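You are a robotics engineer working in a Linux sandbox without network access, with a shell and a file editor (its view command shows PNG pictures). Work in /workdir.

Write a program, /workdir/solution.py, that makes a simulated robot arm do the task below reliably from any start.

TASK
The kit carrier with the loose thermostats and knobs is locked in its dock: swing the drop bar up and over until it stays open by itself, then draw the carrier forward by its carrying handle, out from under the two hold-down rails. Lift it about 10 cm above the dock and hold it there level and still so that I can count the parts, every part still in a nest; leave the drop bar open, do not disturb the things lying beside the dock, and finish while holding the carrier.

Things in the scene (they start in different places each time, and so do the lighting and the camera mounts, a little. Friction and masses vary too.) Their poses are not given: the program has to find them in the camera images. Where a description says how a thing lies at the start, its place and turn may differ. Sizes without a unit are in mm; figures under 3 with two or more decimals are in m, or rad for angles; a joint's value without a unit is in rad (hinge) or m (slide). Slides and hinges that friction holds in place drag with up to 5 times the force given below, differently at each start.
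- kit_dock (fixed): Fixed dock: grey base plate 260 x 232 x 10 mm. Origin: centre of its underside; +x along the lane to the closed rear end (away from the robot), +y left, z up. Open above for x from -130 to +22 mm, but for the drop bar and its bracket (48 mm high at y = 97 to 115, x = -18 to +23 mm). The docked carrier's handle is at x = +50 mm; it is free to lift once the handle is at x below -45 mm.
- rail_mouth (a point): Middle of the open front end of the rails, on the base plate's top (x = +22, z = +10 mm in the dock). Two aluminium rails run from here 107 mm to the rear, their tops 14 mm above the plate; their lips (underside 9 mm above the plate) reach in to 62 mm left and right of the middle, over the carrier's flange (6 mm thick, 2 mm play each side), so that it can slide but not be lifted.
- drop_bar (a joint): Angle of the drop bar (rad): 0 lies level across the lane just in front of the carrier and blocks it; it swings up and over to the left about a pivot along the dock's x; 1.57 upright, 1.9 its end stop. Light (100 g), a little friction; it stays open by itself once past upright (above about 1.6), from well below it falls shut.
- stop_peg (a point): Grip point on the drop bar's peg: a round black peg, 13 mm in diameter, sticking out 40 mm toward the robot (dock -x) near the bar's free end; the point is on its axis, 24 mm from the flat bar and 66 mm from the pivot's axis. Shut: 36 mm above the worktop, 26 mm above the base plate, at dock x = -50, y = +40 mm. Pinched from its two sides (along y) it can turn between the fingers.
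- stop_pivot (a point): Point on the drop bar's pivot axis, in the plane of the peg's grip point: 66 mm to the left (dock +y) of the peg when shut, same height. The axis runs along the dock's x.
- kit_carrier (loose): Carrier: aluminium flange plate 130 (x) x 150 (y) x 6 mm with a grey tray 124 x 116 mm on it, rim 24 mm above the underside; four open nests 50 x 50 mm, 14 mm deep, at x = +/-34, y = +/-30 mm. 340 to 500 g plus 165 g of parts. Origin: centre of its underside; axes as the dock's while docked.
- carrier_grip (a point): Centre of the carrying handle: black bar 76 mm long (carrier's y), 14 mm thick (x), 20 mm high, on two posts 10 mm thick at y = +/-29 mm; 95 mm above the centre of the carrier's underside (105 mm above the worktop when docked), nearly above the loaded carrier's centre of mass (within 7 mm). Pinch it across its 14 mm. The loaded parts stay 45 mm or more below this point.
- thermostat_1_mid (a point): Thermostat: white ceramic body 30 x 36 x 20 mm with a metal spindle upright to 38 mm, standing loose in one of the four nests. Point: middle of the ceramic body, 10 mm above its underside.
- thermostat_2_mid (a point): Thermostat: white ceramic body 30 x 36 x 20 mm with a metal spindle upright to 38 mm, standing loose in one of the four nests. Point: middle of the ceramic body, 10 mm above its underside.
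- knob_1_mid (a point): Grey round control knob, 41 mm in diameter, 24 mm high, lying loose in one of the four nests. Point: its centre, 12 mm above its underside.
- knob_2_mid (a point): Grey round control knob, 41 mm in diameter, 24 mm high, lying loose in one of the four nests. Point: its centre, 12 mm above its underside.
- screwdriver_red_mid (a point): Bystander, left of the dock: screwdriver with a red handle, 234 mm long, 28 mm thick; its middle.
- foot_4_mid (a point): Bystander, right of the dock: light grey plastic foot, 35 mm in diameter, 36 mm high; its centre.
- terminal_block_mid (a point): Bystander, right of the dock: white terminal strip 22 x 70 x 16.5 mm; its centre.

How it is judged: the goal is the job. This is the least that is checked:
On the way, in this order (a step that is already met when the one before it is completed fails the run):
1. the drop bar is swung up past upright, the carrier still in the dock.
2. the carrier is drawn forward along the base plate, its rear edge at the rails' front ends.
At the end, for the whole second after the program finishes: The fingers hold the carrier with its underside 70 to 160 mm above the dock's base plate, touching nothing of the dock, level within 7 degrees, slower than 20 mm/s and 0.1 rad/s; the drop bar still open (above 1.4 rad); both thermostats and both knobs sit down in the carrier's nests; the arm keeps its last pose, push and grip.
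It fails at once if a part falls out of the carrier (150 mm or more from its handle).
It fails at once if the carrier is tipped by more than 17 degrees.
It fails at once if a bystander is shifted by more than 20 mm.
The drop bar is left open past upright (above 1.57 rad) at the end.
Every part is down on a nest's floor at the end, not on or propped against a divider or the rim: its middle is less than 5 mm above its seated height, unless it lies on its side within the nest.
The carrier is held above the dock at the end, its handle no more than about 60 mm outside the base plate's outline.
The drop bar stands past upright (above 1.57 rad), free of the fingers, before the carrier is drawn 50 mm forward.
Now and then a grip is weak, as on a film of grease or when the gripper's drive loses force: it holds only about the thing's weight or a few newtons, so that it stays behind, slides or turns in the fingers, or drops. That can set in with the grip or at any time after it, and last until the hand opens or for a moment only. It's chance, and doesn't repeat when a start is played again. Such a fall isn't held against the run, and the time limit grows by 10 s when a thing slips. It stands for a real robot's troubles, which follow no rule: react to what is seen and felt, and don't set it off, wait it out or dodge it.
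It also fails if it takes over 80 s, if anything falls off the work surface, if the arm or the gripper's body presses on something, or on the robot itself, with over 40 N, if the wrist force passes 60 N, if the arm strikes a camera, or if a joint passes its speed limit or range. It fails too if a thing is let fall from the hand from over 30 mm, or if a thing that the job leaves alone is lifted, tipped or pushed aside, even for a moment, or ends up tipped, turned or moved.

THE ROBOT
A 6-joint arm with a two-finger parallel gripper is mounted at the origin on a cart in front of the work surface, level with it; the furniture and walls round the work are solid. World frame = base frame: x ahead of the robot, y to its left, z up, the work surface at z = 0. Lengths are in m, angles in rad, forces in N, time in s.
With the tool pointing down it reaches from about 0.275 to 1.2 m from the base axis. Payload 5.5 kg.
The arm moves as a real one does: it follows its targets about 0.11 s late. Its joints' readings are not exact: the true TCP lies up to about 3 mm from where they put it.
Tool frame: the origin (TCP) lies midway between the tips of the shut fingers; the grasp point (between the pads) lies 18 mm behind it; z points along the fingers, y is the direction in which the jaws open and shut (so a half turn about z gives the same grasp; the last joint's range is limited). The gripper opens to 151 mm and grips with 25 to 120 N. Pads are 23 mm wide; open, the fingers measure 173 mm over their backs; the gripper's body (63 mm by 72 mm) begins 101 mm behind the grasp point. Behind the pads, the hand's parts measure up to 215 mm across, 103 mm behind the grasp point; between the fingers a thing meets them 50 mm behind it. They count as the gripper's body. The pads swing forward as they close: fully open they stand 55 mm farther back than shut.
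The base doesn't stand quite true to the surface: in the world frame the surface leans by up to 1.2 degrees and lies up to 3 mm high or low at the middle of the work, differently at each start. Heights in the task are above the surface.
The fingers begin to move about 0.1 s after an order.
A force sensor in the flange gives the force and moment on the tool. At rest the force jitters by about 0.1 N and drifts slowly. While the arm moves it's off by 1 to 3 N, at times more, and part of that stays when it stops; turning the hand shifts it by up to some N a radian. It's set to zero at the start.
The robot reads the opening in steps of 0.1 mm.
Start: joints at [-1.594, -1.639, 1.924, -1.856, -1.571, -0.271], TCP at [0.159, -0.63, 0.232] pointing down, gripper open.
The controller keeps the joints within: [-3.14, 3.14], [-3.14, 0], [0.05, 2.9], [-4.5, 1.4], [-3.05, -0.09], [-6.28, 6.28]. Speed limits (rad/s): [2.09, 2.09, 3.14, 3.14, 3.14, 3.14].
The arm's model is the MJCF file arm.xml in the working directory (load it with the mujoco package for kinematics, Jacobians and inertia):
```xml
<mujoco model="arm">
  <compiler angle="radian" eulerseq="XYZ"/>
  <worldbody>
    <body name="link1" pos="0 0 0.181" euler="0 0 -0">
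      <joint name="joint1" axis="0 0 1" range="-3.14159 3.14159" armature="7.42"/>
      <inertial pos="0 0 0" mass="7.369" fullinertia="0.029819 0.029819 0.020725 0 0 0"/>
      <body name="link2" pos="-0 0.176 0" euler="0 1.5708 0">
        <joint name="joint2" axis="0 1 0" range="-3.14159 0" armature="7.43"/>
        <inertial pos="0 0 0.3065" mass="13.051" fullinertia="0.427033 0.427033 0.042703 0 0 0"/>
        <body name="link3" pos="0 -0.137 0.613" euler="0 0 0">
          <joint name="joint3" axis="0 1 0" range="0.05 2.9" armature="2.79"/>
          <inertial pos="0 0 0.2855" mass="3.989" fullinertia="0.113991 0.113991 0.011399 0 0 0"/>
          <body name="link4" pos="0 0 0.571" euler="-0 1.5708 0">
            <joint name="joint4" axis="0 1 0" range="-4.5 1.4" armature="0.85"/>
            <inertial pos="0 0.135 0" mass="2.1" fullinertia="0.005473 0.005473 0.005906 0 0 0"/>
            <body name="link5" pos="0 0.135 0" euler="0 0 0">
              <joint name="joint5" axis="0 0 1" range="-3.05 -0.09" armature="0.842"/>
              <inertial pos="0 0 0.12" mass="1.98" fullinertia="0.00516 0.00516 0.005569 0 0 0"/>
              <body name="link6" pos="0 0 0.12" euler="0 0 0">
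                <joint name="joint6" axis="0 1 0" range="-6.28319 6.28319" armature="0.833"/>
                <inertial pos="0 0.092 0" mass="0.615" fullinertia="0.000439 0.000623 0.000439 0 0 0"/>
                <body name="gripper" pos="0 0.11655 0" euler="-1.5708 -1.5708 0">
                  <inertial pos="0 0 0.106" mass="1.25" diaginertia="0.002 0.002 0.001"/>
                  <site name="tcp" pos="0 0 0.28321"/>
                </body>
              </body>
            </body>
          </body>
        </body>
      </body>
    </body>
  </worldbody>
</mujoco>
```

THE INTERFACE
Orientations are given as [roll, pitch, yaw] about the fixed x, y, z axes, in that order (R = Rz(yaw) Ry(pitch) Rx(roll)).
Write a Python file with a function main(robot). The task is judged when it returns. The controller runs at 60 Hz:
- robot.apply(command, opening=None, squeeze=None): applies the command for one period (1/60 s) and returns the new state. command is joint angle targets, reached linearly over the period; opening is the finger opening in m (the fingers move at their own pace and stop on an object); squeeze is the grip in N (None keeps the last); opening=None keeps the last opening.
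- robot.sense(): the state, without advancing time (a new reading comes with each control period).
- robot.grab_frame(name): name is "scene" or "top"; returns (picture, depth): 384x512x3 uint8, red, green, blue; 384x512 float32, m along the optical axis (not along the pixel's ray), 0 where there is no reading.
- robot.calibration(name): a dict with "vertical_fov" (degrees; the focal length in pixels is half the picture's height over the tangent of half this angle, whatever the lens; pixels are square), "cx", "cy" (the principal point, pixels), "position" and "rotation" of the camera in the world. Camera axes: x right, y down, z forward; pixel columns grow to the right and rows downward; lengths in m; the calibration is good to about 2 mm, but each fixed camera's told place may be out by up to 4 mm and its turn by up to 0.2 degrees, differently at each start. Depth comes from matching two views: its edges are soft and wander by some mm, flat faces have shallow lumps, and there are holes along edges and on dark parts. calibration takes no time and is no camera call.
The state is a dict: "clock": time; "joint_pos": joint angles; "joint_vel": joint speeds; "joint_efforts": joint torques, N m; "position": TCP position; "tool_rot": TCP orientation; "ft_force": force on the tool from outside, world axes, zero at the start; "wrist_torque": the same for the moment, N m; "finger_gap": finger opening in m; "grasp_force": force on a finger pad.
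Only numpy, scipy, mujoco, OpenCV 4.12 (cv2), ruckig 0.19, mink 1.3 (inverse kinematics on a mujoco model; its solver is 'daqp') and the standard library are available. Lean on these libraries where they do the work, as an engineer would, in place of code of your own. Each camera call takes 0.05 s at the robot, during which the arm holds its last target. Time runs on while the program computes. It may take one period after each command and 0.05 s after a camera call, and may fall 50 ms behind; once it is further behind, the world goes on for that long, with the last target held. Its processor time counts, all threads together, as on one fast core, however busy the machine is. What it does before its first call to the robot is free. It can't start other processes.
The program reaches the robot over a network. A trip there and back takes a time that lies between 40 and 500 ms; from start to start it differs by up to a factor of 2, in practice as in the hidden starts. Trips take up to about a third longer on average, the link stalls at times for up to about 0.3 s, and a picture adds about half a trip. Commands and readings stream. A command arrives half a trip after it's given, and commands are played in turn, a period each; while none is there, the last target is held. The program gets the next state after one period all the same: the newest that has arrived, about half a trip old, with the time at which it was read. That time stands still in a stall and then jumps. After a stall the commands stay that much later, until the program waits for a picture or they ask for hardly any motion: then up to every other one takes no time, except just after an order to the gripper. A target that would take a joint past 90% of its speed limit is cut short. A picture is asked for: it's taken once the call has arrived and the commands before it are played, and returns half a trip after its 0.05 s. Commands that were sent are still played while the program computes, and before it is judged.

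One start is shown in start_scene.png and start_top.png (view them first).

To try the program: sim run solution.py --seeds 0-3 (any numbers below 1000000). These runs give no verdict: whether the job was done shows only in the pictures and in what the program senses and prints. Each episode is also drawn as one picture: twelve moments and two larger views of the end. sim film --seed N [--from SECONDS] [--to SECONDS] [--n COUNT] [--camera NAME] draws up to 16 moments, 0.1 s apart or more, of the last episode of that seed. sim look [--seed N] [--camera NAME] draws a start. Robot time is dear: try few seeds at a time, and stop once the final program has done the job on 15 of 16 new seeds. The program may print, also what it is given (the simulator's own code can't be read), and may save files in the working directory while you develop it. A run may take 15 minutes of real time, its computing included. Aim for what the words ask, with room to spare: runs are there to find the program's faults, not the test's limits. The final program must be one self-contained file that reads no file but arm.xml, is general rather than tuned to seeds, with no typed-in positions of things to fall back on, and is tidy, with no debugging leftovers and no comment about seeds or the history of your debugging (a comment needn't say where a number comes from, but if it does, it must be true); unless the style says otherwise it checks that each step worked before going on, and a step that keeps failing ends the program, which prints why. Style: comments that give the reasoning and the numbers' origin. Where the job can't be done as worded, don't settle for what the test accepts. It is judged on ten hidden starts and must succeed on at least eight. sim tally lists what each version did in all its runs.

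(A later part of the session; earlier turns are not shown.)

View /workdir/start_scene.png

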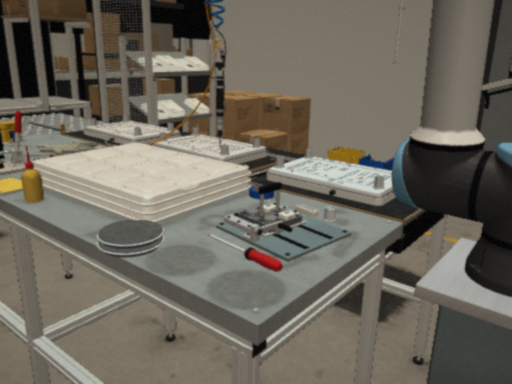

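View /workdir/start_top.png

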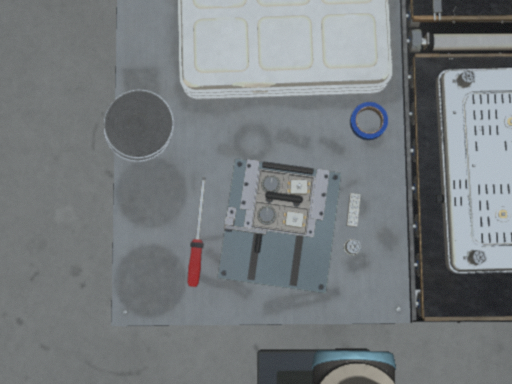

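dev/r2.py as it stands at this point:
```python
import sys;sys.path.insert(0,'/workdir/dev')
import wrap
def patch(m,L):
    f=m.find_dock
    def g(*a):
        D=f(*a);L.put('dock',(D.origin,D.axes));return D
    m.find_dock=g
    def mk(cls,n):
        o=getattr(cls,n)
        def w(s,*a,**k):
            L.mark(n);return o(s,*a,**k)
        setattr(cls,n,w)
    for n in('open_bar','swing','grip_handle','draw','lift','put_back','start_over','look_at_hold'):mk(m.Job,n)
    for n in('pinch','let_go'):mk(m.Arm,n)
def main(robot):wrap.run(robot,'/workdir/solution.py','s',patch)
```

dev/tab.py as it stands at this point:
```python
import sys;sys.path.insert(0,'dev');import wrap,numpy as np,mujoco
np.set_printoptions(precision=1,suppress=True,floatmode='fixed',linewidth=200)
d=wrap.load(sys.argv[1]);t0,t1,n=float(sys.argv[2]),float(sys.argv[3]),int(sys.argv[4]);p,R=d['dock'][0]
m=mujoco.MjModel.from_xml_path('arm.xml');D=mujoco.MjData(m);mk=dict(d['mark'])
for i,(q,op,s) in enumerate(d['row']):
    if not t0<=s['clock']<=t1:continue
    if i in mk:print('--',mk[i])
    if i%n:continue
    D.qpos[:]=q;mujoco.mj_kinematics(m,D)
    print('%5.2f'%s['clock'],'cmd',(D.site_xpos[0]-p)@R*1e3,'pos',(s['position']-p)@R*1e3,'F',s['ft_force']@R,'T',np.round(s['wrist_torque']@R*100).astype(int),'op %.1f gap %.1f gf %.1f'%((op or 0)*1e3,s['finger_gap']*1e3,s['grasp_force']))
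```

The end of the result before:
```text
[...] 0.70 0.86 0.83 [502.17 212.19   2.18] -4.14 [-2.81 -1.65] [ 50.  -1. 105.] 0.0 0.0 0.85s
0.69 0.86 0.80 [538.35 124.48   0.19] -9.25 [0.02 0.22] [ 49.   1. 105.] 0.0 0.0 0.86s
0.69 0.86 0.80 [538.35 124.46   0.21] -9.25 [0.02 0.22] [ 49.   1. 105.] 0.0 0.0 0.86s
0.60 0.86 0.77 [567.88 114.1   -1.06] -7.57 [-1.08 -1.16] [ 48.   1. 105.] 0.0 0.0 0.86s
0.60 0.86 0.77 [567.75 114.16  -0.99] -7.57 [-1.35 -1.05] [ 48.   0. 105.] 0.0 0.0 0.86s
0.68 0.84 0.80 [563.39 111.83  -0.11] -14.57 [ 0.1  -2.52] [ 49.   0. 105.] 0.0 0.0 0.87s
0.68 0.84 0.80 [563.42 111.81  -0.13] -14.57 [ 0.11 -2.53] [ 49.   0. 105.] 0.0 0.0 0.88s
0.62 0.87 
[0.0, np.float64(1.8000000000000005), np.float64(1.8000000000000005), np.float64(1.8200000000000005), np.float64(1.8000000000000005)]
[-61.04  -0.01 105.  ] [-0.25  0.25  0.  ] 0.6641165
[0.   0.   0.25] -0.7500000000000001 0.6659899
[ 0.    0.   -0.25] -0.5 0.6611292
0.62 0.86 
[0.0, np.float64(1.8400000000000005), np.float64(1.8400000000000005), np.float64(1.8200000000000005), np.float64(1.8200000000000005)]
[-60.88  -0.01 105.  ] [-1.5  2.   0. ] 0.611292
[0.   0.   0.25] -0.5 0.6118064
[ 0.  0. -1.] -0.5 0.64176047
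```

```bash
cd /workdir; sed -i '/black things must not outweigh/d; s/if score < 0.4:\(.*\)/if score < 0.35:/' solution.py; sim run dev/r2.py --seeds 2-7
```

```text
seed 2: ran (35.07 s, 0.3 s of it while the program computed)
  peaks (forces smoothed over 0.04 s; joint_speed as a share of its limit): {'wrist_N': 15.54, 'joint_speed': 0.48}
  printed:
    /workdir/dev/logs/s_414314.pkl
    holding 6.6 N, 100 mm over the plate, rolled -1.2 degrees; drop bar at 1.84 rad
seed 3: ran (34.68 s, 0.3 s of it while the program computed)
  peaks (forces smoothed over 0.04 s; joint_speed as a share of its limit): {'wrist_N': 15.8, 'joint_speed': 0.48}
  printed:
    /workdir/dev/logs/s_406761.pkl
    holding 7.0 N, 100 mm over the plate, rolled -1.0 degrees; drop bar at 1.80 rad
seed 4: ran (34.33 s, 0.29 s of it while the program computed)
  peaks (forces smoothed over 0.04 s; joint_speed as a share of its limit): {'wrist_N': 16.63, 'joint_speed': 0.48}
  printed:
    /workdir/dev/logs/s_452610.pkl
    holding 6.7 N, 100 mm over the plate, rolled -1.0 degrees; drop bar at 1.84 rad
seed 5: ran (34.18 s, 0.32 s of it while the program computed)
  peaks (forces smoothed over 0.04 s; joint_speed as a share of its limit): {'wrist_N': 16.96, 'joint_speed': 0.48}
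  printed:
    /workdir/dev/logs/s_409552.pkl
    holding 5.8 N, 100 mm over the plate, rolled -0.5 degrees; drop bar at 1.86 rad
seed 6: ran (41.63 s, 0.35 s of it while the program computed)
  peaks (forces smoothed over 0.04 s; joint_speed as a share of its limit): {'wrist_N': 33.7, 'joint_speed': 0.48}
  printed:
    /workdir/dev/logs/s_438017.pkl
    22.6 s, taking the carrier: the hand met a force of 50 N
    holding 6.8 N, 100 mm over the plate, rolled -0.5 degrees; drop bar at 1.80 rad
seed 7: ran (51.37 s, 0.4 s of it while the program computed)
  peaks (forces smoothed over 0.04 s; joint_speed as a share of its limit): {'wrist_N': 20.85, 'joint_speed': 0.48}
  printed:
    /workdir/dev/logs/s_423008.pkl
    24.7 s, taking the carrier: the hand met a force of 47 N
    33.8 s, taking the carrier: the grip fell to 18 N
    holding 7.2 N, 100 mm over the plate, rolled -1.2 degrees; drop bar at 1.84 rad
seed 2 drawn, picture: /workdir/pics/film_19_2.png
seed 3 drawn, picture: /workdir/pics/film_19_3.png
seed 4 drawn, picture: /workdir/pics/film_19_4.png
seed 5 drawn, picture: /workdir/pics/film_19_5.png
seed 6 drawn, picture: /workdir/pics/film_19_6.png
seed 7 drawn, picture: /workdir/pics/film_19_7.png
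6 run
```

```bash
cd /workdir; python dev/tab.py dev/logs/s_438017.pkl 19.3 24 3; echo; python dev/tab.py dev/logs/s_423008.pkl 23.5 25.5 3;echo;  python dev/tab.py dev/logs/s_423008.pkl 31 36 4
```

View /workdir/pics/film_19_7.png

```text
19.33 cmd [47.0 -1.0 86.0] pos [47.0 -1.0 86.0] F [-4.8 -8.3  0.3] T [-27   7 -34] op 27.0 gap 32.0 gf 0.0
19.38 cmd [47.0 -1.0 86.0] pos [47.0 -1.0 86.0] F [-4.6 -8.4  0.3] T [-26   7 -35] op 27.0 gap 32.0 gf 0.0
19.43 cmd [47.0 -1.0 86.0] pos [47.0 -1.0 86.0] F [-4.8 -8.3  0.3] T [-26   7 -35] op 27.0 gap 32.0 gf 0.0
19.49 cmd [47.0 -1.0 86.0] pos [47.0 -1.0 86.0] F [-4.8 -8.6  0.5] T [-27   6 -35] op 27.0 gap 32.0 gf 0.0
19.52 cmd [47.0 -1.0 86.0] pos [47.0 -1.0 86.0] F [-4.9 -8.3  0.2] T [-27   7 -34] op 27.0 gap 30.5 gf 0.0
19.59 cmd [47.0 -1.0 86.0] pos [47.0 -1.0 86.0] F [-4.7 -8.5  0.4] T [-26   6 -34] op 27.0 gap 27.0 gf 0.0
19.62 cmd [47.0 -1.0 86.0] pos [47.0 -1.0 86.0] F [-4.7 -8.4  0.5] T [-27   7 -34] op 27.0 gap 27.0 gf 0.0
19.67 cmd [47.0 -1.0 86.0] pos [47.0 -1.0 86.0] F [-4.8 -8.6  0.4] T [-26   7 -35] op 22.0 gap 27.0 gf 0.0
19.74 cmd [47.0 -1.0 86.0] pos [47.0 -1.0 86.0] F [-4.9 -8.6  0.5] T [-27   6 -35] op 22.0 gap 27.0 gf 0.0
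19.78 cmd [47.0 -1.0 86.0] pos [47.0 -1.0 86.0] F [-4.7 -8.4  0.4] T [-27   6 -34] op 22.0 gap 27.0 gf 0.0
19.83 cmd [47.0 -1.0 86.0] pos [47.0 -1.0 86.0] F [-4.9 -8.5  0.4] T [-26   6 -35] op 22.0 gap 27.0 gf 0.0
19.88 cmd [47.0 -1.0 86.0] pos [47.0 -1.0 86.0] F [-4.9 -8.5  0.5] T [-27   6 -34] op 22.0 gap 27.0 gf 0.0
19.93 cmd [47.0 -1.0 86.0] pos [47.0 -1.0 86.0] F [-4.8 -8.3  0.4] T [-27   8 -35] op 22.0 gap 27.0 gf 0.0
19.98 cmd [47.0 -1.0 86.0] pos [47.2 -1.0 86.2] F [-4.8 -7.8  0.8] T [-22   0 -34] op 22.0 gap 22.2 gf 0.0
20.02 cmd [47.0 -1.0 86.0] pos [47.1 -1.0 86.1] F [-5.1 -8.0  0.8] T [-25   9 -34] op 22.0 gap 22.1 gf 0.0
20.08 cmd [47.0 -1.0 86.0] pos [47.0 -1.0 86.0] F [-4.9 -7.8  0.3] T [-25   7 -32] op 22.0 gap 22.0 gf 0.0
20.14 cmd [47.0 -1.0 86.0] pos [47.0 -1.0 86.0] F [-4.8 -7.9  0.4] T [-24   7 -31] op 17.0 gap 22.0 gf 0.0
20.15 cmd [47.0 -1.0 86.0] pos [47.0 -1.0 86.0] F [-4.9 -7.7  0.5] T [-25   7 -32] op 17.0 gap 22.0 gf 0.0
20.15 cmd [47.0 -1.0 86.0] pos [47.0 -1.0 86.0] F [-4.9 -7.7  0.5] T [-25   7 -32] op 17.0 gap 22.0 gf 0.0
20.15 cmd [47.0 -1.0 86.0] pos [47.0 -1.0 86.0] F [-4.9 -7.7  0.5] T [-25   7 -32] op 17.0 gap 22.0 gf 0.0
20.34 cmd [47.0 -1.0 86.0] pos [47.0 -1.0 86.0] F [-4.9 -7.8  0.5] T [-25   7 -33] op 17.0 gap 22.0 gf 0.0
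20.38 cmd [47.0 -1.0 86.0] pos [47.2 -1.0 86.2] F [-4.6 -8.2  0.8] T [-25   4 -34] op 17.0 gap 17.8 gf 0.0
20.43 cmd [47.0 -1.0 86.0] pos [47.2 -1.0 86.2] F [-3.9 -8.1  1.1] T [-23 -39 -34] op 17.0 gap 17.1 gf 0.6
20.48 cmd [47.0 -1.0 86.0] pos [47.2 -1.0 86.2] F [-3.6 -8.0  1.0] T [-23 -39 -35] op 17.0 gap 17.1 gf 0.6
20.54 cmd [47.0 -1.0 86.0] pos [47.2 -1.0 86.1] F [-3.9 -8.2  1.2] T [-22 -40 -35] op 0.0 gap 17.0 gf 0.6
20.59 cmd [47.0 -1.0 86.0] pos [47.2 -1.0 86.1] F [-3.6 -7.7  1.3] T [-22 -40 -35] op 0.0 gap 17.0 gf 0.6
20.63 cmd [47.0 -1.0 86.0] pos [47.2 -1.0 86.1] F [-3.8 -8.1  1.2] T [-22 -40 -35] op 0.0 gap 17.0 gf 0.6
20.68 cmd [47.0 -1.0 86.0] pos [47.2 -1.0 86.1] F [-3.7 -7.8  1.0] T [-21 -39 -36] op 0.0 gap 17.0 gf 0.6
20.71 cmd [47.0 -1.0 86.0] pos [47.2 -1.0 86.2] F [-3.8 -8.1  0.9] T [-22 -39 -35] op 0.0 gap 17.0 gf 0.6
20.79 cmd [47.0 -1.0 86.0] pos [47.2 -1.0 86.2] F [-3.8 -8.0  0.9] T [-21 -38 -36] op 0.0 gap 17.0 gf 0.6
20.84 cmd [47.0 -1.0 86.0] pos [47.2 -1.0 86.2] F [-3.7 -8.0  1.0] T [-21 -40 -34] op 0.0 gap 17.0 gf 0.6
20.89 cmd [47.0 -1.0 86.0] pos [47.2 -1.0 86.2] F [ 0.8 -8.1  2.9] T [ -17 -195  -39] op 0.0 gap 16.5 gf 2.0
20.94 cmd [47.0 -1.0 86.0] pos [47.7 -0.9 86.7] F [-12.5  -9.5  25.1] T [-77 300 -34] op 0.0 gap 11.0 gf 75.8
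20.99 cmd [47.0 -1.0 86.0] pos [47.9 -0.9 86.9] F [-5.6 -8.4 10.6] T [-34  36 -37] op 0.0 gap 10.6 gf 81.4
21.02 cmd [47.0 -1.0 86.0] pos [47.9 -0.9 86.9] F [-6.0 -8.4 10.4] T [-33  38 -36] op 0.0 gap 10.6 gf 81.4
21.07 cmd [47.0 -1.0 86.0] pos [47.9 -0.9 86.9] F [-5.7 -8.5 10.2] T [-32  38 -36] op 0.0 gap 10.6 gf 81.4
21.13 cmd [47.0 -1.0 86.0] pos [47.9 -0.9 86.9] F [-5.8 -8.3 10.4] T [-32  38 -36] op 0.0 gap 10.6 gf 81.4
21.18 cmd [47.0 -1.0 86.1] pos [47.9 -0.9 86.9] F [-5.9 -8.5 10.3] T [-31  37 -36] op 0.0 gap 10.6 gf 81.4
21.22 cmd [47.0 -1.0 86.3] pos [47.9 -0.9 86.9] F [-5.7 -8.4 10.2] T [-31  38 -36] op 0.0 gap 10.6 gf 81.4
21.28 cmd [47.0 -1.0 86.7] pos [47.9 -0.9 86.9] F [-5.7 -8.4 10.6] T [-32  37 -36] op 0.0 gap 10.6 gf 81.4
21.33 cmd [47.0 -1.0 87.1] pos [47.9 -0.9 86.9] F [-5.0 -7.5  9.2] T [ -1  -2 -39] op 0.0 gap 10.6 gf 81.2
21.39 cmd [47.0 -1.0 87.5] pos [47.9 -0.9 86.9] F [-5.5 -8.1 10.1] T [-23  24 -39] op 0.0 gap 10.6 gf 81.4
21.44 cmd [47.0 -1.0 87.6] pos [47.7 -0.9 86.6] F [-2.7 -8.1  2.0] T [-14 -70 -37] op 0.0 gap 12.3 gf 42.0
21.48 cmd [47.0 -1.0 87.6] pos [47.6 -0.9 86.6] F [-3.5 -7.8  3.8] T [-11 -66 -37] op 0.0 gap 12.6 gf 36.4
-- draw
21.53 cmd [47.0 -1.0 87.6] pos [47.5 -0.9 86.6] F [-3.9 -8.0  1.9] T [-16 -51 -36] op 0.0 gap 12.6 gf 35.4
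21.58 cmd [46.9 -1.0 87.6] pos [47.3 -1.0 86.6] F [-4.2 -8.2 -1.1] T [-20 -31 -34] op 0.0 gap 12.6 gf 35.0
21.63 cmd [46.6 -1.0 87.6] pos [47.0 -1.0 86.7] F [-4.0 -8.1 -2.3] T [-23 -21 -32] op 0.0 gap 12.6 gf 34.8
21.69 cmd [46.1 -1.0 87.6] pos [46.9 -1.0 87.0] F [-4.0 -8.1 -1.6] T [-26 -21 -33] op 0.0 gap 12.6 gf 34.4
21.72 cmd [45.1 -1.0 87.6] pos [46.9 -1.0 87.2] F [-4.1 -8.3 -1.7] T [-27 -20 -35] op 0.0 gap 12.6 gf 34.1
21.78 cmd [43.8 -1.0 87.6] pos [47.0 -1.0 87.5] F [-3.9 -8.3 -1.6] T [-25 -27 -34] op 0.0 gap 12.6 gf 33.8
21.82 cmd [42.2 -1.0 87.6] pos [46.9 -1.0 87.5] F [-3.5 -8.2 -2.0] T [-25 -29 -33] op 0.0 gap 12.6 gf 33.7
21.88 cmd [40.3 -1.0 87.6] pos [46.7 -1.0 87.5] F [-3.6 -8.3 -1.7] T [-25 -31 -35] op 0.0 gap 12.6 gf 33.7
21.93 cmd [38.3 -1.0 87.6] pos [46.2 -1.0 87.6] F [-14.3 -10.9  49.4] T [-144  394  -31] op 0.0 gap 10.9 gf 79.0
21.99 cmd [38.3 -1.0 87.7] pos [45.6 -1.0 88.0] F [-2.6 -7.6  2.5] T [-20 -61 -33] op 0.0 gap 10.2 gf 84.2
22.03 cmd [38.4 -1.0 87.7] pos [44.7 -1.0 88.0] F [-2.7 -8.1  1.7] T [-24 -58 -34] op 0.0 gap 10.2 gf 84.0
22.08 cmd [38.7 -1.0 88.0] pos [43.2 -1.0 88.0] F [-3.3 -7.3  1.8] T [-22 -56 -32] op 0.0 gap 10.2 gf 84.0
22.13 cmd [39.2 -1.0 88.4] pos [41.5 -1.0 88.0] F [-3.2 -8.3  2.4] T [-26 -55 -35] op 0.0 gap 10.2 gf 84.0
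22.18 cmd [40.0 -1.1 89.1] pos [39.9 -1.0 88.0] F [-3.8 -8.1  2.9] T [-27 -37 -32] op 0.0 gap 10.2 gf 84.1
22.23 cmd [40.9 -1.1 89.9] pos [39.1 -1.0 88.0] F [-4.1 -8.2  2.2] T [-27 -42 -34] op 0.0 gap 10.2 gf 83.9
22.29 cmd [41.8 -1.2 90.8] pos [38.8 -1.0 88.0] F [-3.8 -8.1 -0.0] T [-21 -36 -34] op 0.0 gap 10.2 gf 83.6
22.33 cmd [42.8 -1.2 91.7] pos [38.8 -1.0 88.0] F [-4.7 -7.8 -2.4] T [-16 -18 -34] op 0.0 gap 10.2 gf 83.2
22.38 cmd [43.6 -1.3 92.5] pos [38.8 -1.1 88.1] F [-5.1 -8.5 -5.7] T [-24   3 -33] op 0.0 gap 10.2 gf 82.7
22.44 cmd [44.3 -1.3 93.1] pos [39.3 -1.2 88.5] F [-5.4 -8.6 -6.6] T [-34  15 -35] op 0.0 gap 10.2 gf 82.5
22.48 cmd [44.7 -1.3 93.5] pos [39.9 -1.2 89.1] F [-5.4 -8.3 -6.9] T [-26  12 -35] op 0.0 gap 10.2 gf 82.6
22.54 cmd [44.9 -1.3 93.7] pos [41.0 -1.2 90.0] F [-5.8 -8.0 -6.6] T [-26  11 -37] op 0.0 gap 10.2 gf 82.6
22.59 cmd [45.0 -1.3 93.7] pos [41.9 -1.3 90.9] F [-5.3 -8.2 -7.2] T [-27  10 -34] op 0.0 gap 10.2 gf 82.6
22.63 cmd [45.0 -1.3 93.7] pos [42.3 -1.3 91.3] F [ -6.0  -6.3 -19.4] T [ 37  28 -35] op 0.0 gap 10.1 gf 81.8
-- let_go
22.68 cmd [45.0 -1.3 93.7] pos [42.4 -1.3 91.3] F [ -6.2  -5.5 -23.1] T [ 68  34 -35] op 45.0 gap 10.1 gf 81.4
22.74 cmd [45.0 -1.3 93.7] pos [42.5 -1.3 91.4] F [ -6.3  -4.8 -25.7] T [ 92  42 -36] op 45.0 gap 10.1 gf 81.5
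22.77 cmd [45.0 -1.3 93.7] pos [42.5 -1.3 91.4] F [ -6.6  -4.7 -26.3] T [100  44 -35] op 45.0 gap 10.1 gf 81.5
22.83 cmd [45.0 -1.3 93.7] pos [42.6 -1.3 91.4] F [ -6.3  -4.2 -26.5] T [106  39 -36] op 45.0 gap 10.1 gf 81.5
22.86 cmd [45.0 -1.3 93.7] pos [42.6 -1.3 91.4] F [ -6.6  -4.4 -26.3] T [105  39 -34] op 45.0 gap 10.1 gf 81.5
22.93 cmd [45.0 -1.3 93.7] pos [42.3 -1.3 91.1] F [ -1.0  -3.9 -44.0] T [ 120 -197  -36] op 45.0 gap 12.8 gf 23.5
22.98 cmd [45.0 -1.3 93.7] pos [43.8 -1.4 92.4] F [-4.8 -7.6  1.3] T [-25  -6 -33] op 45.0 gap 21.8 gf 0.0
23.03 cmd [45.0 -1.3 93.7] pos [44.8 -1.3 93.3] F [-4.8 -8.8  0.8] T [-26   3 -34] op 45.0 gap 29.8 gf 0.0
23.07 cmd [45.0 -1.3 93.7] pos [45.0 -1.3 93.6] F [-5.0 -8.8  0.2] T [-26   7 -35] op 45.0 gap 36.5 gf 0.0
23.13 cmd [45.0 -1.3 93.7] pos [45.0 -1.3 93.7] F [-4.9 -8.5  0.1] T [-25   9 -35] op 45.0 gap 44.4 gf 0.0
23.19 cmd [45.0 -1.3 93.8] pos [45.0 -1.3 93.7] F [-4.9 -8.8 -0.0] T [-26   8 -35] op 45.0 gap 45.0 gf 0.0
23.24 cmd [45.0 -1.3 94.2] pos [45.0 -1.3 93.7] F [-4.9 -8.8 -0.0] T [-26   8 -35] op 45.0 gap 45.0 gf 0.0
23.29 cmd [45.0 -1.3 95.2] pos [45.0 -1.3 93.7] F [-4.8 -8.6 -0.1] T [-26   8 -36] op 45.0 gap 45.0 gf 0.0
23.31 cmd [45.0 -1.3 97.3] pos [45.0 -1.3 93.7] F [-5.1 -8.7 -0.1] T [-26   8 -35] op 45.0 gap 45.0 gf 0.0
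23.38 cmd [ 45.0  -1.3 100.5] pos [45.0 -1.3 93.7] F [-5.0 -8.8 -0.1] T [-26   7 -35] op 45.0 gap 45.0 gf 0.0
23.43 cmd [ 45.0  -1.3 104.8] pos [45.0 -1.3 93.8] F [-5.1 -8.6 -0.1] T [-27   7 -36] op 45.0 gap 45.0 gf 0.0
23.48 cmd [ 45.0  -1.3 110.2] pos [44.9 -1.3 94.0] F [-4.9 -8.8 -0.2] T [-27   9 -36] op 45.0 gap 45.0 gf 0.0
23.52 cmd [ 45.0  -1.3 116.7] pos [44.9 -1.3 94.6] F [-5.3 -9.1 -0.8] T [-27  10 -37] op 45.0 gap 45.0 gf 0.0
23.59 cmd [ 45.0  -1.3 123.8] pos [44.8 -1.4 97.0] F [-4.9 -8.4 -0.2] T [-26   8 -34] op 45.0 gap 45.0 gf 0.0
23.63 cmd [ 45.0  -1.3 131.2] pos [44.8 -1.4 99.4] F [-4.4 -9.0 -0.5] T [-29   6 -34] op 45.0 gap 45.0 gf 0.0
23.68 cmd [ 45.0  -1.3 138.7] pos [ 44.8  -1.4 103.2] F [-5.0 -8.9 -0.7] T [-27   9 -36] op 45.0 gap 45.0 gf 0.0
23.73 cmd [ 45.0  -1.3 145.9] pos [ 44.8  -1.4 108.1] F [-5.5 -8.7 -1.1] T [-24  10 -34] op 45.0 gap 45.0 gf 0.0
23.79 cmd [ 45.0  -1.3 152.4] pos [ 44.8  -1.4 115.1] F [-5.0 -7.7 -0.4] T [-24   8 -33] op 45.0 gap 45.0 gf 0.0
23.82 cmd [ 45.0  -1.3 158.1] pos [ 44.9  -1.3 119.6] F [-5.1 -7.6 -0.9] T [-23   9 -32] op 45.0 gap 45.0 gf 0.0
23.88 cmd [ 45.0  -1.3 162.6] pos [ 44.9  -1.3 128.0] F [-4.9 -8.5 -0.8] T [-25  10 -35] op 45.0 gap 45.0 gf 0.0
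23.94 cmd [ 45.0  -1.3 166.0] pos [ 45.0  -1.3 136.7] F [-4.5 -7.7 -0.6] T [-23  10 -33] op 45.0 gap 45.0 gf 0.0
23.99 cmd [ 45.0  -1.3 168.2] pos [ 45.1  -1.3 143.8] F [-4.8 -8.0  0.1] T [-25   6 -33] op 45.0 gap 45.0 gf 0.0

23.52 cmd [-5.7  1.4 87.5] pos [ 6.5  1.4 87.4] F [-4.1 -2.5 -2.6] T [-12 -22   7] op 0.0 gap 12.6 gf 33.2
23.57 cmd [-7.7  1.4 87.5] pos [ 4.5  1.4 87.4] F [-4.3 -2.4 -1.9] T [-12 -21   7] op 0.0 gap 12.6 gf 33.1
23.62 cmd [-9.7  1.4 87.5] pos [ 2.5  1.4 87.4] F [-3.6 -2.4 -2.1] T [-12 -23   7] op 0.0 gap 12.6 gf 33.1
23.67 cmd [-11.7   1.4  87.5] pos [ 0.8  1.4 87.4] F [-3.2 -3.3 -1.3] T [-12 -22   7] op 0.0 gap 12.6 gf 33.1
23.73 cmd [-13.7   1.4  87.5] pos [-1.9  1.4 87.4] F [-3.2 -2.2 -1.7] T [-12 -23   6] op 0.0 gap 12.6 gf 33.1
23.77 cmd [-15.7   1.4  87.5] pos [-3.5  1.4 87.4] F [-3.5 -2.2 -1.7] T [-11 -21   7] op 0.0 gap 12.6 gf 33.1
23.82 cmd [-17.7   1.4  87.5] pos [-5.5  1.4 87.4] F [-3.9 -2.1 -2.3] T [-12 -21   6] op 0.0 gap 12.6 gf 33.1
23.88 cmd [-19.7   1.4  87.5] pos [-7.8  1.4 87.5] F [-8.7 -4.3 46.8] T [-76 134   8] op 0.0 gap 10.7 gf 78.3
23.93 cmd [-19.6   1.4  87.5] pos [-9.4  1.4 87.9] F [-4.2 -2.5  1.4] T [-13 -26   8] op 0.0 gap 10.1 gf 84.7
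23.98 cmd [-19.5   1.4  87.6] pos [-11.4   1.4  87.9] F [-3.6 -2.5  1.9] T [-12 -45   7] op 0.0 gap 10.1 gf 85.0
24.02 cmd [-19.2   1.4  87.8] pos [-13.0   1.4  87.9] F [-4.4 -3.3  2.0] T [-14 -44   9] op 0.0 gap 10.1 gf 84.9
24.07 cmd [-18.6   1.4  88.1] pos [-14.7   1.4  87.9] F [-3.5 -3.0  2.0] T [-12 -44   8] op 0.0 gap 10.1 gf 84.9
24.11 cmd [-17.7   1.4  88.6] pos [-16.4   1.4  87.9] F [-3.4 -2.3  2.4] T [-11 -43   7] op 0.0 gap 10.1 gf 84.9
24.18 cmd [-16.5   1.4  89.2] pos [-18.3   1.5  87.9] F [-3.6 -2.3  3.0] T [-10 -29   6] op 0.0 gap 10.1 gf 84.9
24.23 cmd [-15.1   1.3  89.9] pos [-18.9   1.5  87.9] F [-3.8 -2.1  0.6] T [ -7 -27   6] op 0.0 gap 10.1 gf 84.6
24.27 cmd [-13.6   1.3  90.6] pos [-18.9   1.4  87.9] F [-4.4 -1.8 -1.1] T [-1 -8  7] op 0.0 gap 10.1 gf 84.3
24.29 cmd [-12.2   1.3  91.4] pos [-18.9   1.4  87.9] F [-5.9 -1.8 -0.7] T [ 0 40  7] op 0.0 gap 10.1 gf 84.3
24.38 cmd [-10.9   1.3  92.0] pos [-18.2   1.3  88.1] F [-5.2 -2.6 -6.3] T [-14  14   7] op 0.0 gap 10.1 gf 83.4
24.43 cmd [-9.8  1.2 92.6] pos [-17.5   1.3  88.4] F [-5.7 -3.0 -6.9] T [-13  24   9] op 0.0 gap 10.1 gf 83.4
24.48 cmd [-9.0  1.2 93.0] pos [-16.2   1.3  89.1] F [-5.6 -3.3 -6.6] T [-15  17   7] op 0.0 gap 10.1 gf 83.4
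24.52 cmd [-8.6  1.2 93.2] pos [-15.1   1.3  89.7] F [-5.4 -3.4 -6.3] T [-14  16   8] op 0.0 gap 10.1 gf 83.4
24.57 cmd [-8.4  1.2 93.3] pos [-13.6   1.3  90.4] F [-6.0 -2.7 -6.2] T [-12  14   8] op 0.0 gap 10.1 gf 83.4
24.63 cmd [-8.4  1.2 93.3] pos [-12.1   1.2  91.2] F [-3.7 -2.4 -9.4] T [ -8 -52   8] op 0.0 gap 10.1 gf 82.7
-- let_go
24.68 cmd [-8.4  1.2 93.3] pos [-11.2   1.2  91.6] F [ -6.4  -2.7 -11.0] T [-7 70  9] op 0.0 gap 10.1 gf 82.4
24.73 cmd [-8.4  1.2 93.3] pos [-10.8   1.2  91.7] F [ -6.5  -2.9 -12.6] T [-7 85  9] op 45.0 gap 10.1 gf 82.1
24.77 cmd [-8.4  1.2 93.3] pos [-10.3   1.1  91.8] F [ -6.6  -2.3 -13.5] T [-5 94  9] op 45.0 gap 10.1 gf 82.0
24.82 cmd [-8.4  1.2 93.3] pos [-10.2   1.1  91.9] F [ -6.5  -2.5 -13.8] T [-6 99  9] op 45.0 gap 10.1 gf 81.9
24.88 cmd [-8.4  1.2 93.3] pos [-10.1   1.1  91.9] F [ -6.3  -2.7 -14.0] T [ -7 101   9] op 45.0 gap 10.1 gf 81.9
24.93 cmd [-8.4  1.2 93.3] pos [-10.0   1.1  91.9] F [ -6.2  -2.9 -14.0] T [ -8 102   9] op 45.0 gap 10.1 gf 81.9
24.96 cmd [-8.4  1.2 93.3] pos [-10.1   1.1  91.8] F [ -0.7  -2.9 -24.8] T [ -11 -102    7] op 45.0 gap 12.8 gf 26.1
25.02 cmd [-8.4  1.2 93.3] pos [-9.3  1.2 92.5] F [-3.7 -3.3  0.7] T [-11 -26   9] op 45.0 gap 23.1 gf 0.0
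25.07 cmd [-8.4  1.2 93.3] pos [-8.6  1.2 93.1] F [-6.1 -3.3  0.7] T [-12  10   9] op 45.0 gap 31.1 gf 0.0
25.12 cmd [-8.4  1.2 93.3] pos [-8.4  1.2 93.3] F [-5.9 -3.0  0.6] T [-12  13   8] op 45.0 gap 39.0 gf 0.0
25.18 cmd [-8.4  1.2 93.3] pos [-8.4  1.2 93.3] F [-6.0 -2.8  0.5] T [-12  14   8] op 45.0 gap 44.8 gf 0.0
25.23 cmd [-8.4  1.2 93.4] pos [-8.4  1.2 93.3] F [-5.7 -2.6  0.6] T [-12  14   9] op 45.0 gap 45.0 gf 0.0
25.24 cmd [-8.4  1.2 93.8] pos [-8.4  1.2 93.3] F [-5.6 -2.7  0.5] T [-12  14   8] op 45.0 gap 45.0 gf 0.0
25.32 cmd [-8.4  1.2 94.9] pos [-8.4  1.2 93.3] F [-5.8 -2.7  0.6] T [-11  13   9] op 45.0 gap 45.0 gf 0.0
25.37 cmd [-8.4  1.2 96.9] pos [-8.4  1.2 93.3] F [-6.0 -2.9  0.7] T [-11  13   8] op 45.0 gap 45.0 gf 0.0
25.43 cmd [ -8.4   1.2 100.1] pos [-8.4  1.2 93.4] F [-5.7 -2.9  0.5] T [-11  13   9] op 45.0 gap 45.0 gf 0.0
25.48 cmd [ -8.4   1.2 104.4] pos [-8.4  1.2 93.4] F [-5.8 -2.6  0.8] T [-11  14   8] op 45.0 gap 45.0 gf 0.0

31.03 cmd [-18.0   1.4  86.0] pos [-18.2   1.4  88.2] F [-4.8 -2.6 -0.3] T [-11  12   7] op 45.0 gap 45.0 gf 0.0
31.07 cmd [-18.0   1.4  86.0] pos [-18.2   1.4  87.3] F [-4.6 -2.6 -0.1] T [-12  12   7] op 45.0 gap 45.0 gf 0.0
31.16 cmd [-18.0   1.4  86.0] pos [-18.1   1.4  86.2] F [-4.7 -2.4 -0.0] T [-12  10   7] op 45.0 gap 45.0 gf 0.0
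31.23 cmd [-18.0   1.4  86.0] pos [-18.1   1.4  86.0] F [-4.6 -2.7  0.2] T [-11  11   7] op 45.0 gap 45.0 gf 0.0
31.27 cmd [-18.0   1.4  86.0] pos [-18.0   1.4  86.0] F [-4.6 -2.7  0.3] T [-12  11   7] op 45.0 gap 45.0 gf 0.0
31.36 cmd [-18.0   1.4  86.0] pos [-18.0   1.4  86.0] F [-4.5 -2.5  0.1] T [-12  10   7] op 45.0 gap 45.0 gf 0.0
31.43 cmd [-18.0   1.4  86.0] pos [-18.0   1.4  86.0] F [-4.7 -2.7  0.3] T [-11  10   7] op 45.0 gap 45.0 gf 0.0
-- pinch
31.50 cmd [-18.0   1.4  86.0] pos [-18.0   1.4  86.0] F [-4.6 -2.6  0.4] T [-11  10   8] op 32.0 gap 45.0 gf 0.0
31.55 cmd [-18.0   1.4  86.0] pos [-18.0   1.4  86.0] F [-4.6 -2.7  0.4] T [-11  10   7] op 32.0 gap 45.0 gf 0.0
31.60 cmd [-18.0   1.4  86.0] pos [-18.0   1.4  86.0] F [-4.7 -2.9  0.5] T [-11  10   7] op 32.0 gap 45.0 gf 0.0
31.66 cmd [-18.0   1.4  86.0] pos [-18.0   1.4  86.0] F [-4.5 -2.8  0.4] T [-12  10   7] op 32.0 gap 45.0 gf 0.0
31.75 cmd [-18.0   1.4  86.0] pos [-18.0   1.4  86.0] F [-4.6 -2.7  0.2] T [-11  11   7] op 32.0 gap 43.6 gf 0.0
31.82 cmd [-18.0   1.4  86.0] pos [-18.0   1.4  86.0] F [-4.6 -2.8  0.5] T [-11  11   7] op 32.0 gap 33.5 gf 0.0
31.88 cmd [-18.0   1.4  86.0] pos [-18.0   1.4  86.0] F [-4.4 -2.5  0.2] T [-11  11   7] op 32.0 gap 32.0 gf 0.0
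31.95 cmd [-18.0   1.4  86.0] pos [-18.0   1.4  86.0] F [-4.6 -2.5  0.3] T [-12  11   8] op 27.0 gap 32.0 gf 0.0
32.03 cmd [-18.0   1.4  86.0] pos [-18.0   1.4  86.0] F [-4.8 -2.8  0.2] T [-11  10   6] op 27.0 gap 32.0 gf 0.0
32.09 cmd [-18.0   1.4  86.0] pos [-18.0   1.4  86.0] F [-4.6 -2.5  0.4] T [-12  12   8] op 27.0 gap 32.0 gf 0.0
32.17 cmd [-18.0   1.4  86.0] pos [-18.0   1.4  86.0] F [-4.8 -2.6  0.5] T [-11  12   7] op 27.0 gap 32.0 gf 0.0
32.23 cmd [-18.0   1.4  86.0] pos [-18.0   1.4  86.0] F [-4.7 -2.7  0.4] T [-10  10   7] op 27.0 gap 27.7 gf 0.0
32.27 cmd [-18.0   1.4  86.0] pos [-18.0   1.4  86.0] F [-4.6 -2.4  0.4] T [-12  11   8] op 27.0 gap 27.1 gf 0.0
32.37 cmd [-18.0   1.4  86.0] pos [-18.0   1.4  86.0] F [-4.8 -2.4  0.5] T [-11  12   7] op 22.0 gap 27.0 gf 0.0
32.43 cmd [-18.0   1.4  86.0] pos [-18.0   1.4  86.0] F [-4.8 -2.5  0.3] T [-11  12   7] op 22.0 gap 27.0 gf 0.0
32.50 cmd [-18.0   1.4  86.0] pos [-18.0   1.4  86.0] F [-4.8 -2.2  0.4] T [-12  12   7] op 22.0 gap 27.0 gf 0.0
32.57 cmd [-18.0   1.4  86.0] pos [-18.0   1.4  86.0] F [-4.9 -2.7  0.5] T [-11  12   7] op 22.0 gap 27.0 gf 0.0
32.62 cmd [-18.0   1.4  86.0] pos [-18.0   1.4  86.0] F [-4.7 -2.5  0.3] T [-12  12   7] op 22.0 gap 26.5 gf 0.0
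32.67 cmd [-18.0   1.4  86.0] pos [-17.8   1.4  86.1] F [-4.3 -2.7  0.8] T [-12   9   7] op 22.0 gap 22.1 gf 0.0
32.77 cmd [-18.0   1.4  86.0] pos [-18.0   1.4  86.0] F [-4.5 -2.6  0.4] T [-11   6   7] op 22.0 gap 22.0 gf 0.1
32.83 cmd [-18.0   1.4  86.0] pos [-18.0   1.4  86.0] F [-4.6 -2.7  0.8] T [-12   7   7] op 17.0 gap 22.0 gf 0.0
32.90 cmd [-18.0   1.4  86.0] pos [-18.0   1.4  86.0] F [-4.5 -2.8  0.6] T [-10   8   8] op 17.0 gap 22.0 gf 0.0
32.95 cmd [-18.0   1.4  86.0] pos [-18.0   1.4  86.0] F [-4.3 -2.9  0.5] T [-11   9   7] op 17.0 gap 22.0 gf 0.0
32.99 cmd [-18.0   1.4  86.0] pos [-18.0   1.4  86.0] F [-4.1 -2.7  0.7] T [-12   7   7] op 17.0 gap 22.0 gf 0.0
33.09 cmd [-18.0   1.4  86.0] pos [-17.7   1.4  86.2] F [-4.2 -3.1  1.0] T [-12  -1   7] op 17.0 gap 17.4 gf 0.0
33.15 cmd [-18.0   1.4  86.0] pos [-17.9   1.4  86.1] F [-4.8 -3.2  0.5] T [-13  13   7] op 17.0 gap 17.0 gf 0.0
33.23 cmd [-18.0   1.4  86.0] pos [-18.0   1.4  86.0] F [-4.6 -2.9  0.8] T [-12  12   7] op 0.0 gap 17.0 gf 0.0
33.30 cmd [-18.0   1.4  86.0] pos [-18.0   1.4  86.0] F [-4.6 -2.9  0.6] T [-12  11   7] op 0.0 gap 17.0 gf 0.0
33.34 cmd [-18.0   1.4  86.0] pos [-18.0   1.4  86.0] F [-4.6 -2.8  0.8] T [-12  11   8] op 0.0 gap 17.0 gf 0.0
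33.41 cmd [-18.0   1.4  86.0] pos [-18.0   1.4  86.0] F [-4.5 -2.9  0.8] T [-12  11   7] op 0.0 gap 17.0 gf 0.0
33.50 cmd [-18.0   1.4  86.0] pos [-17.8   1.4  86.2] F [-15.3  -4.8  25.0] T [-61 384  10] op 0.0 gap 12.6 gf 37.1
33.57 cmd [-18.0   1.4  86.0] pos [-17.2   1.5  86.7] F [-5.2 -3.3  9.5] T [-13  31   7] op 0.0 gap 10.5 gf 81.5
33.62 cmd [-18.0   1.4  86.0] pos [-17.2   1.5  86.7] F [-5.4 -3.0  9.2] T [-12  34   7] op 0.0 gap 10.5 gf 81.6
33.66 cmd [-18.0   1.4  86.0] pos [-17.2   1.5  86.7] F [-5.3 -3.1  9.2] T [-13  33   8] op 0.0 gap 10.5 gf 81.6
33.77 cmd [-18.0   1.4  86.0] pos [-17.5   1.5  86.5] F [-3.7 -2.8  1.3] T [ -9 -35   8] op 0.0 gap 13.3 gf 18.0
-- let_go
33.83 cmd [-18.0   1.4  86.0] pos [-17.6   1.5  86.3] F [-3.4 -2.8  1.4] T [ -9 -40   8] op 45.0 gap 13.4 gf 13.9
33.88 cmd [-18.0   1.4  86.0] pos [-17.7   1.4  86.3] F [-3.4 -3.2  1.5] T [-10 -40   8] op 45.0 gap 13.4 gf 13.6
33.97 cmd [-18.0   1.4  86.0] pos [-17.6   1.4  86.3] F [-3.8 -2.9  0.8] T [-14  -5   8] op 45.0 gap 12.9 gf 24.9
34.03 cmd [-18.0   1.4  86.0] pos [-17.6   1.5  86.3] F [-3.6 -3.0  2.2] T [ -9 -31   7] op 45.0 gap 12.9 gf 25.6
34.10 cmd [-18.0   1.4  86.0] pos [-17.9   1.4  86.1] F [-5.1 -2.7  0.3] T [-11  12   8] op 45.0 gap 18.1 gf 0.0
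34.15 cmd [-18.0   1.4  86.0] pos [-18.0   1.4  86.0] F [-5.0 -2.8  0.6] T [-11  12   7] op 45.0 gap 26.0 gf 0.0
34.23 cmd [-18.0   1.4  86.0] pos [-18.0   1.4  86.0] F [-4.9 -2.7  0.7] T [-12  12   7] op 45.0 gap 37.9 gf 0.0
34.28 cmd [-18.0   1.4  86.0] pos [-18.0   1.4  86.0] F [-4.9 -2.9  0.4] T [-12  13   7] op 45.0 gap 44.7 gf 0.0
34.34 cmd [-18.0   1.4  86.2] pos [-18.0   1.4  86.0] F [-5.0 -2.6  0.3] T [-12  10   7] op 45.0 gap 45.0 gf 0.0
34.43 cmd [-18.0   1.4  87.1] pos [-18.0   1.4  86.0] F [-4.9 -2.6  0.3] T [-12  12   8] op 45.0 gap 45.0 gf 0.0
34.49 cmd [-18.0   1.4  89.6] pos [-18.0   1.4  86.0] F [-5.2 -2.6  0.3] T [-12  11   7] op 45.0 gap 45.0 gf 0.0
34.54 cmd [-18.0   1.4  94.1] pos [-18.0   1.4  86.0] F [-4.9 -2.8  0.3] T [-12  12   7] op 45.0 gap 45.0 gf 0.0
34.62 cmd [-18.0   1.4 100.6] pos [-18.0   1.4  86.2] F [-4.8 -2.7  0.0] T [-12  12   7] op 45.0 gap 45.0 gf 0.0
34.69 cmd [-18.0   1.4 109.0] pos [-18.1   1.4  86.9] F [-5.3 -2.5 -0.1] T [-12  13   8] op 45.0 gap 45.0 gf 0.0
34.77 cmd [-18.0   1.4 118.5] pos [-18.2   1.4  89.3] F [-5.1 -2.7 -0.2] T [-13  12   8] op 45.0 gap 45.0 gf 0.0
34.83 cmd [-18.0   1.4 128.5] pos [-18.2   1.4  92.8] F [-5.9 -3.2 -1.7] T [-13  13   8] op 45.0 gap 45.0 gf 0.0
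34.89 cmd [-18.0   1.4 138.5] pos [-18.2   1.4  98.7] F [-5.0 -2.9 -1.8] T [-13  12   8] op 45.0 gap 45.0 gf 0.0
34.94 cmd [-18.0   1.4 148.0] pos [-18.2   1.4 104.3] F [-5.4 -2.7 -0.7] T [-13  13   8] op 45.0 gap 45.0 gf 0.0
35.03 cmd [-18.0   1.4 156.2] pos [-18.1   1.4 116.7] F [-4.0 -2.7 -0.4] T [-12  11   7] op 45.0 gap 45.0 gf 0.0
35.10 cmd [-18.0   1.4 162.5] pos [-18.0   1.4 126.5] F [-5.0 -2.7  0.8] T [-13  11   8] op 45.0 gap 45.0 gf 0.0
35.17 cmd [-18.0   1.4 166.8] pos [-17.9   1.4 136.5] F [-5.4 -3.1 -0.2] T [-13  13   8] op 45.0 gap 45.0 gf 0.0
35.23 cmd [-18.0   1.4 169.1] pos [-17.9   1.4 144.8] F [-4.9 -3.1 -0.8] T [-11  11   8] op 45.0 gap 45.0 gf 0.0
35.27 cmd [-18.0   1.4 169.9] pos [-17.8   1.4 150.3] F [-5.2 -3.0 -0.5] T [-12  12   8] op 45.0 gap 45.0 gf 0.0
35.35 cmd [-18.0   1.4 170.0] pos [-17.7   1.5 159.5] F [-4.9 -2.5  0.8] T [-11  12   8] op 45.0 gap 45.0 gf 0.0
35.43 cmd [-17.9   1.1 170.1] pos [-17.7   1.5 165.7] F [-5.1 -3.0  0.5] T [-13  12   8] op 45.0 gap 45.0 gf 0.0
35.48 cmd [-17.0  -0.9 170.4] pos [-17.7   1.5 167.9] F [-4.6 -2.3  0.1] T [-12  10   6] op 45.0 gap 45.0 gf 0.0
35.57 cmd [-14.7  -6.4 171.4] pos [-17.8   1.4 169.7] F [-4.9 -2.5  0.1] T [-11  11   7] op 45.0 gap 45.0 gf 0.0
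35.63 cmd [-10.7 -16.3 173.2] pos [-17.8   1.3 170.0] F [-5.3 -2.2 -0.2] T [-7 13  6] op 45.0 gap 45.0 gf 0.0
35.70 cmd [ -5.4 -30.7 175.8] pos [-17.6   0.5 170.2] F [-5.8 -1.8 -0.5] T [ 3 20  8] op 45.0 gap 45.0 gf 0.0
35.76 cmd [  1.0 -49.8 179.2] pos [-16.7  -1.8 170.6] F [-6.5 -0.9 -1.2] T [10 23  9] op 45.0 gap 45.0 gf 0.0
35.83 cmd [  7.8 -73.7 183.5] pos [-14.5  -7.1 171.5] F [-6.3  0.1 -1.1] T [20 23  8] op 45.0 gap 45.0 gf 0.0
35.89 cmd [  14.3 -102.3  188.5] pos [-10.7 -16.7 173.2] F [-6.1 -1.2  0.1] T [20 22  8] op 45.0 gap 45.0 gf 0.0
35.96 cmd [  19.6 -134.2  194.1] pos [ -5.5 -30.8 175.8] F [-5.8  0.4 -0.9] T [23 19  6] op 45.0 gap 45.0 gf 0.0
```

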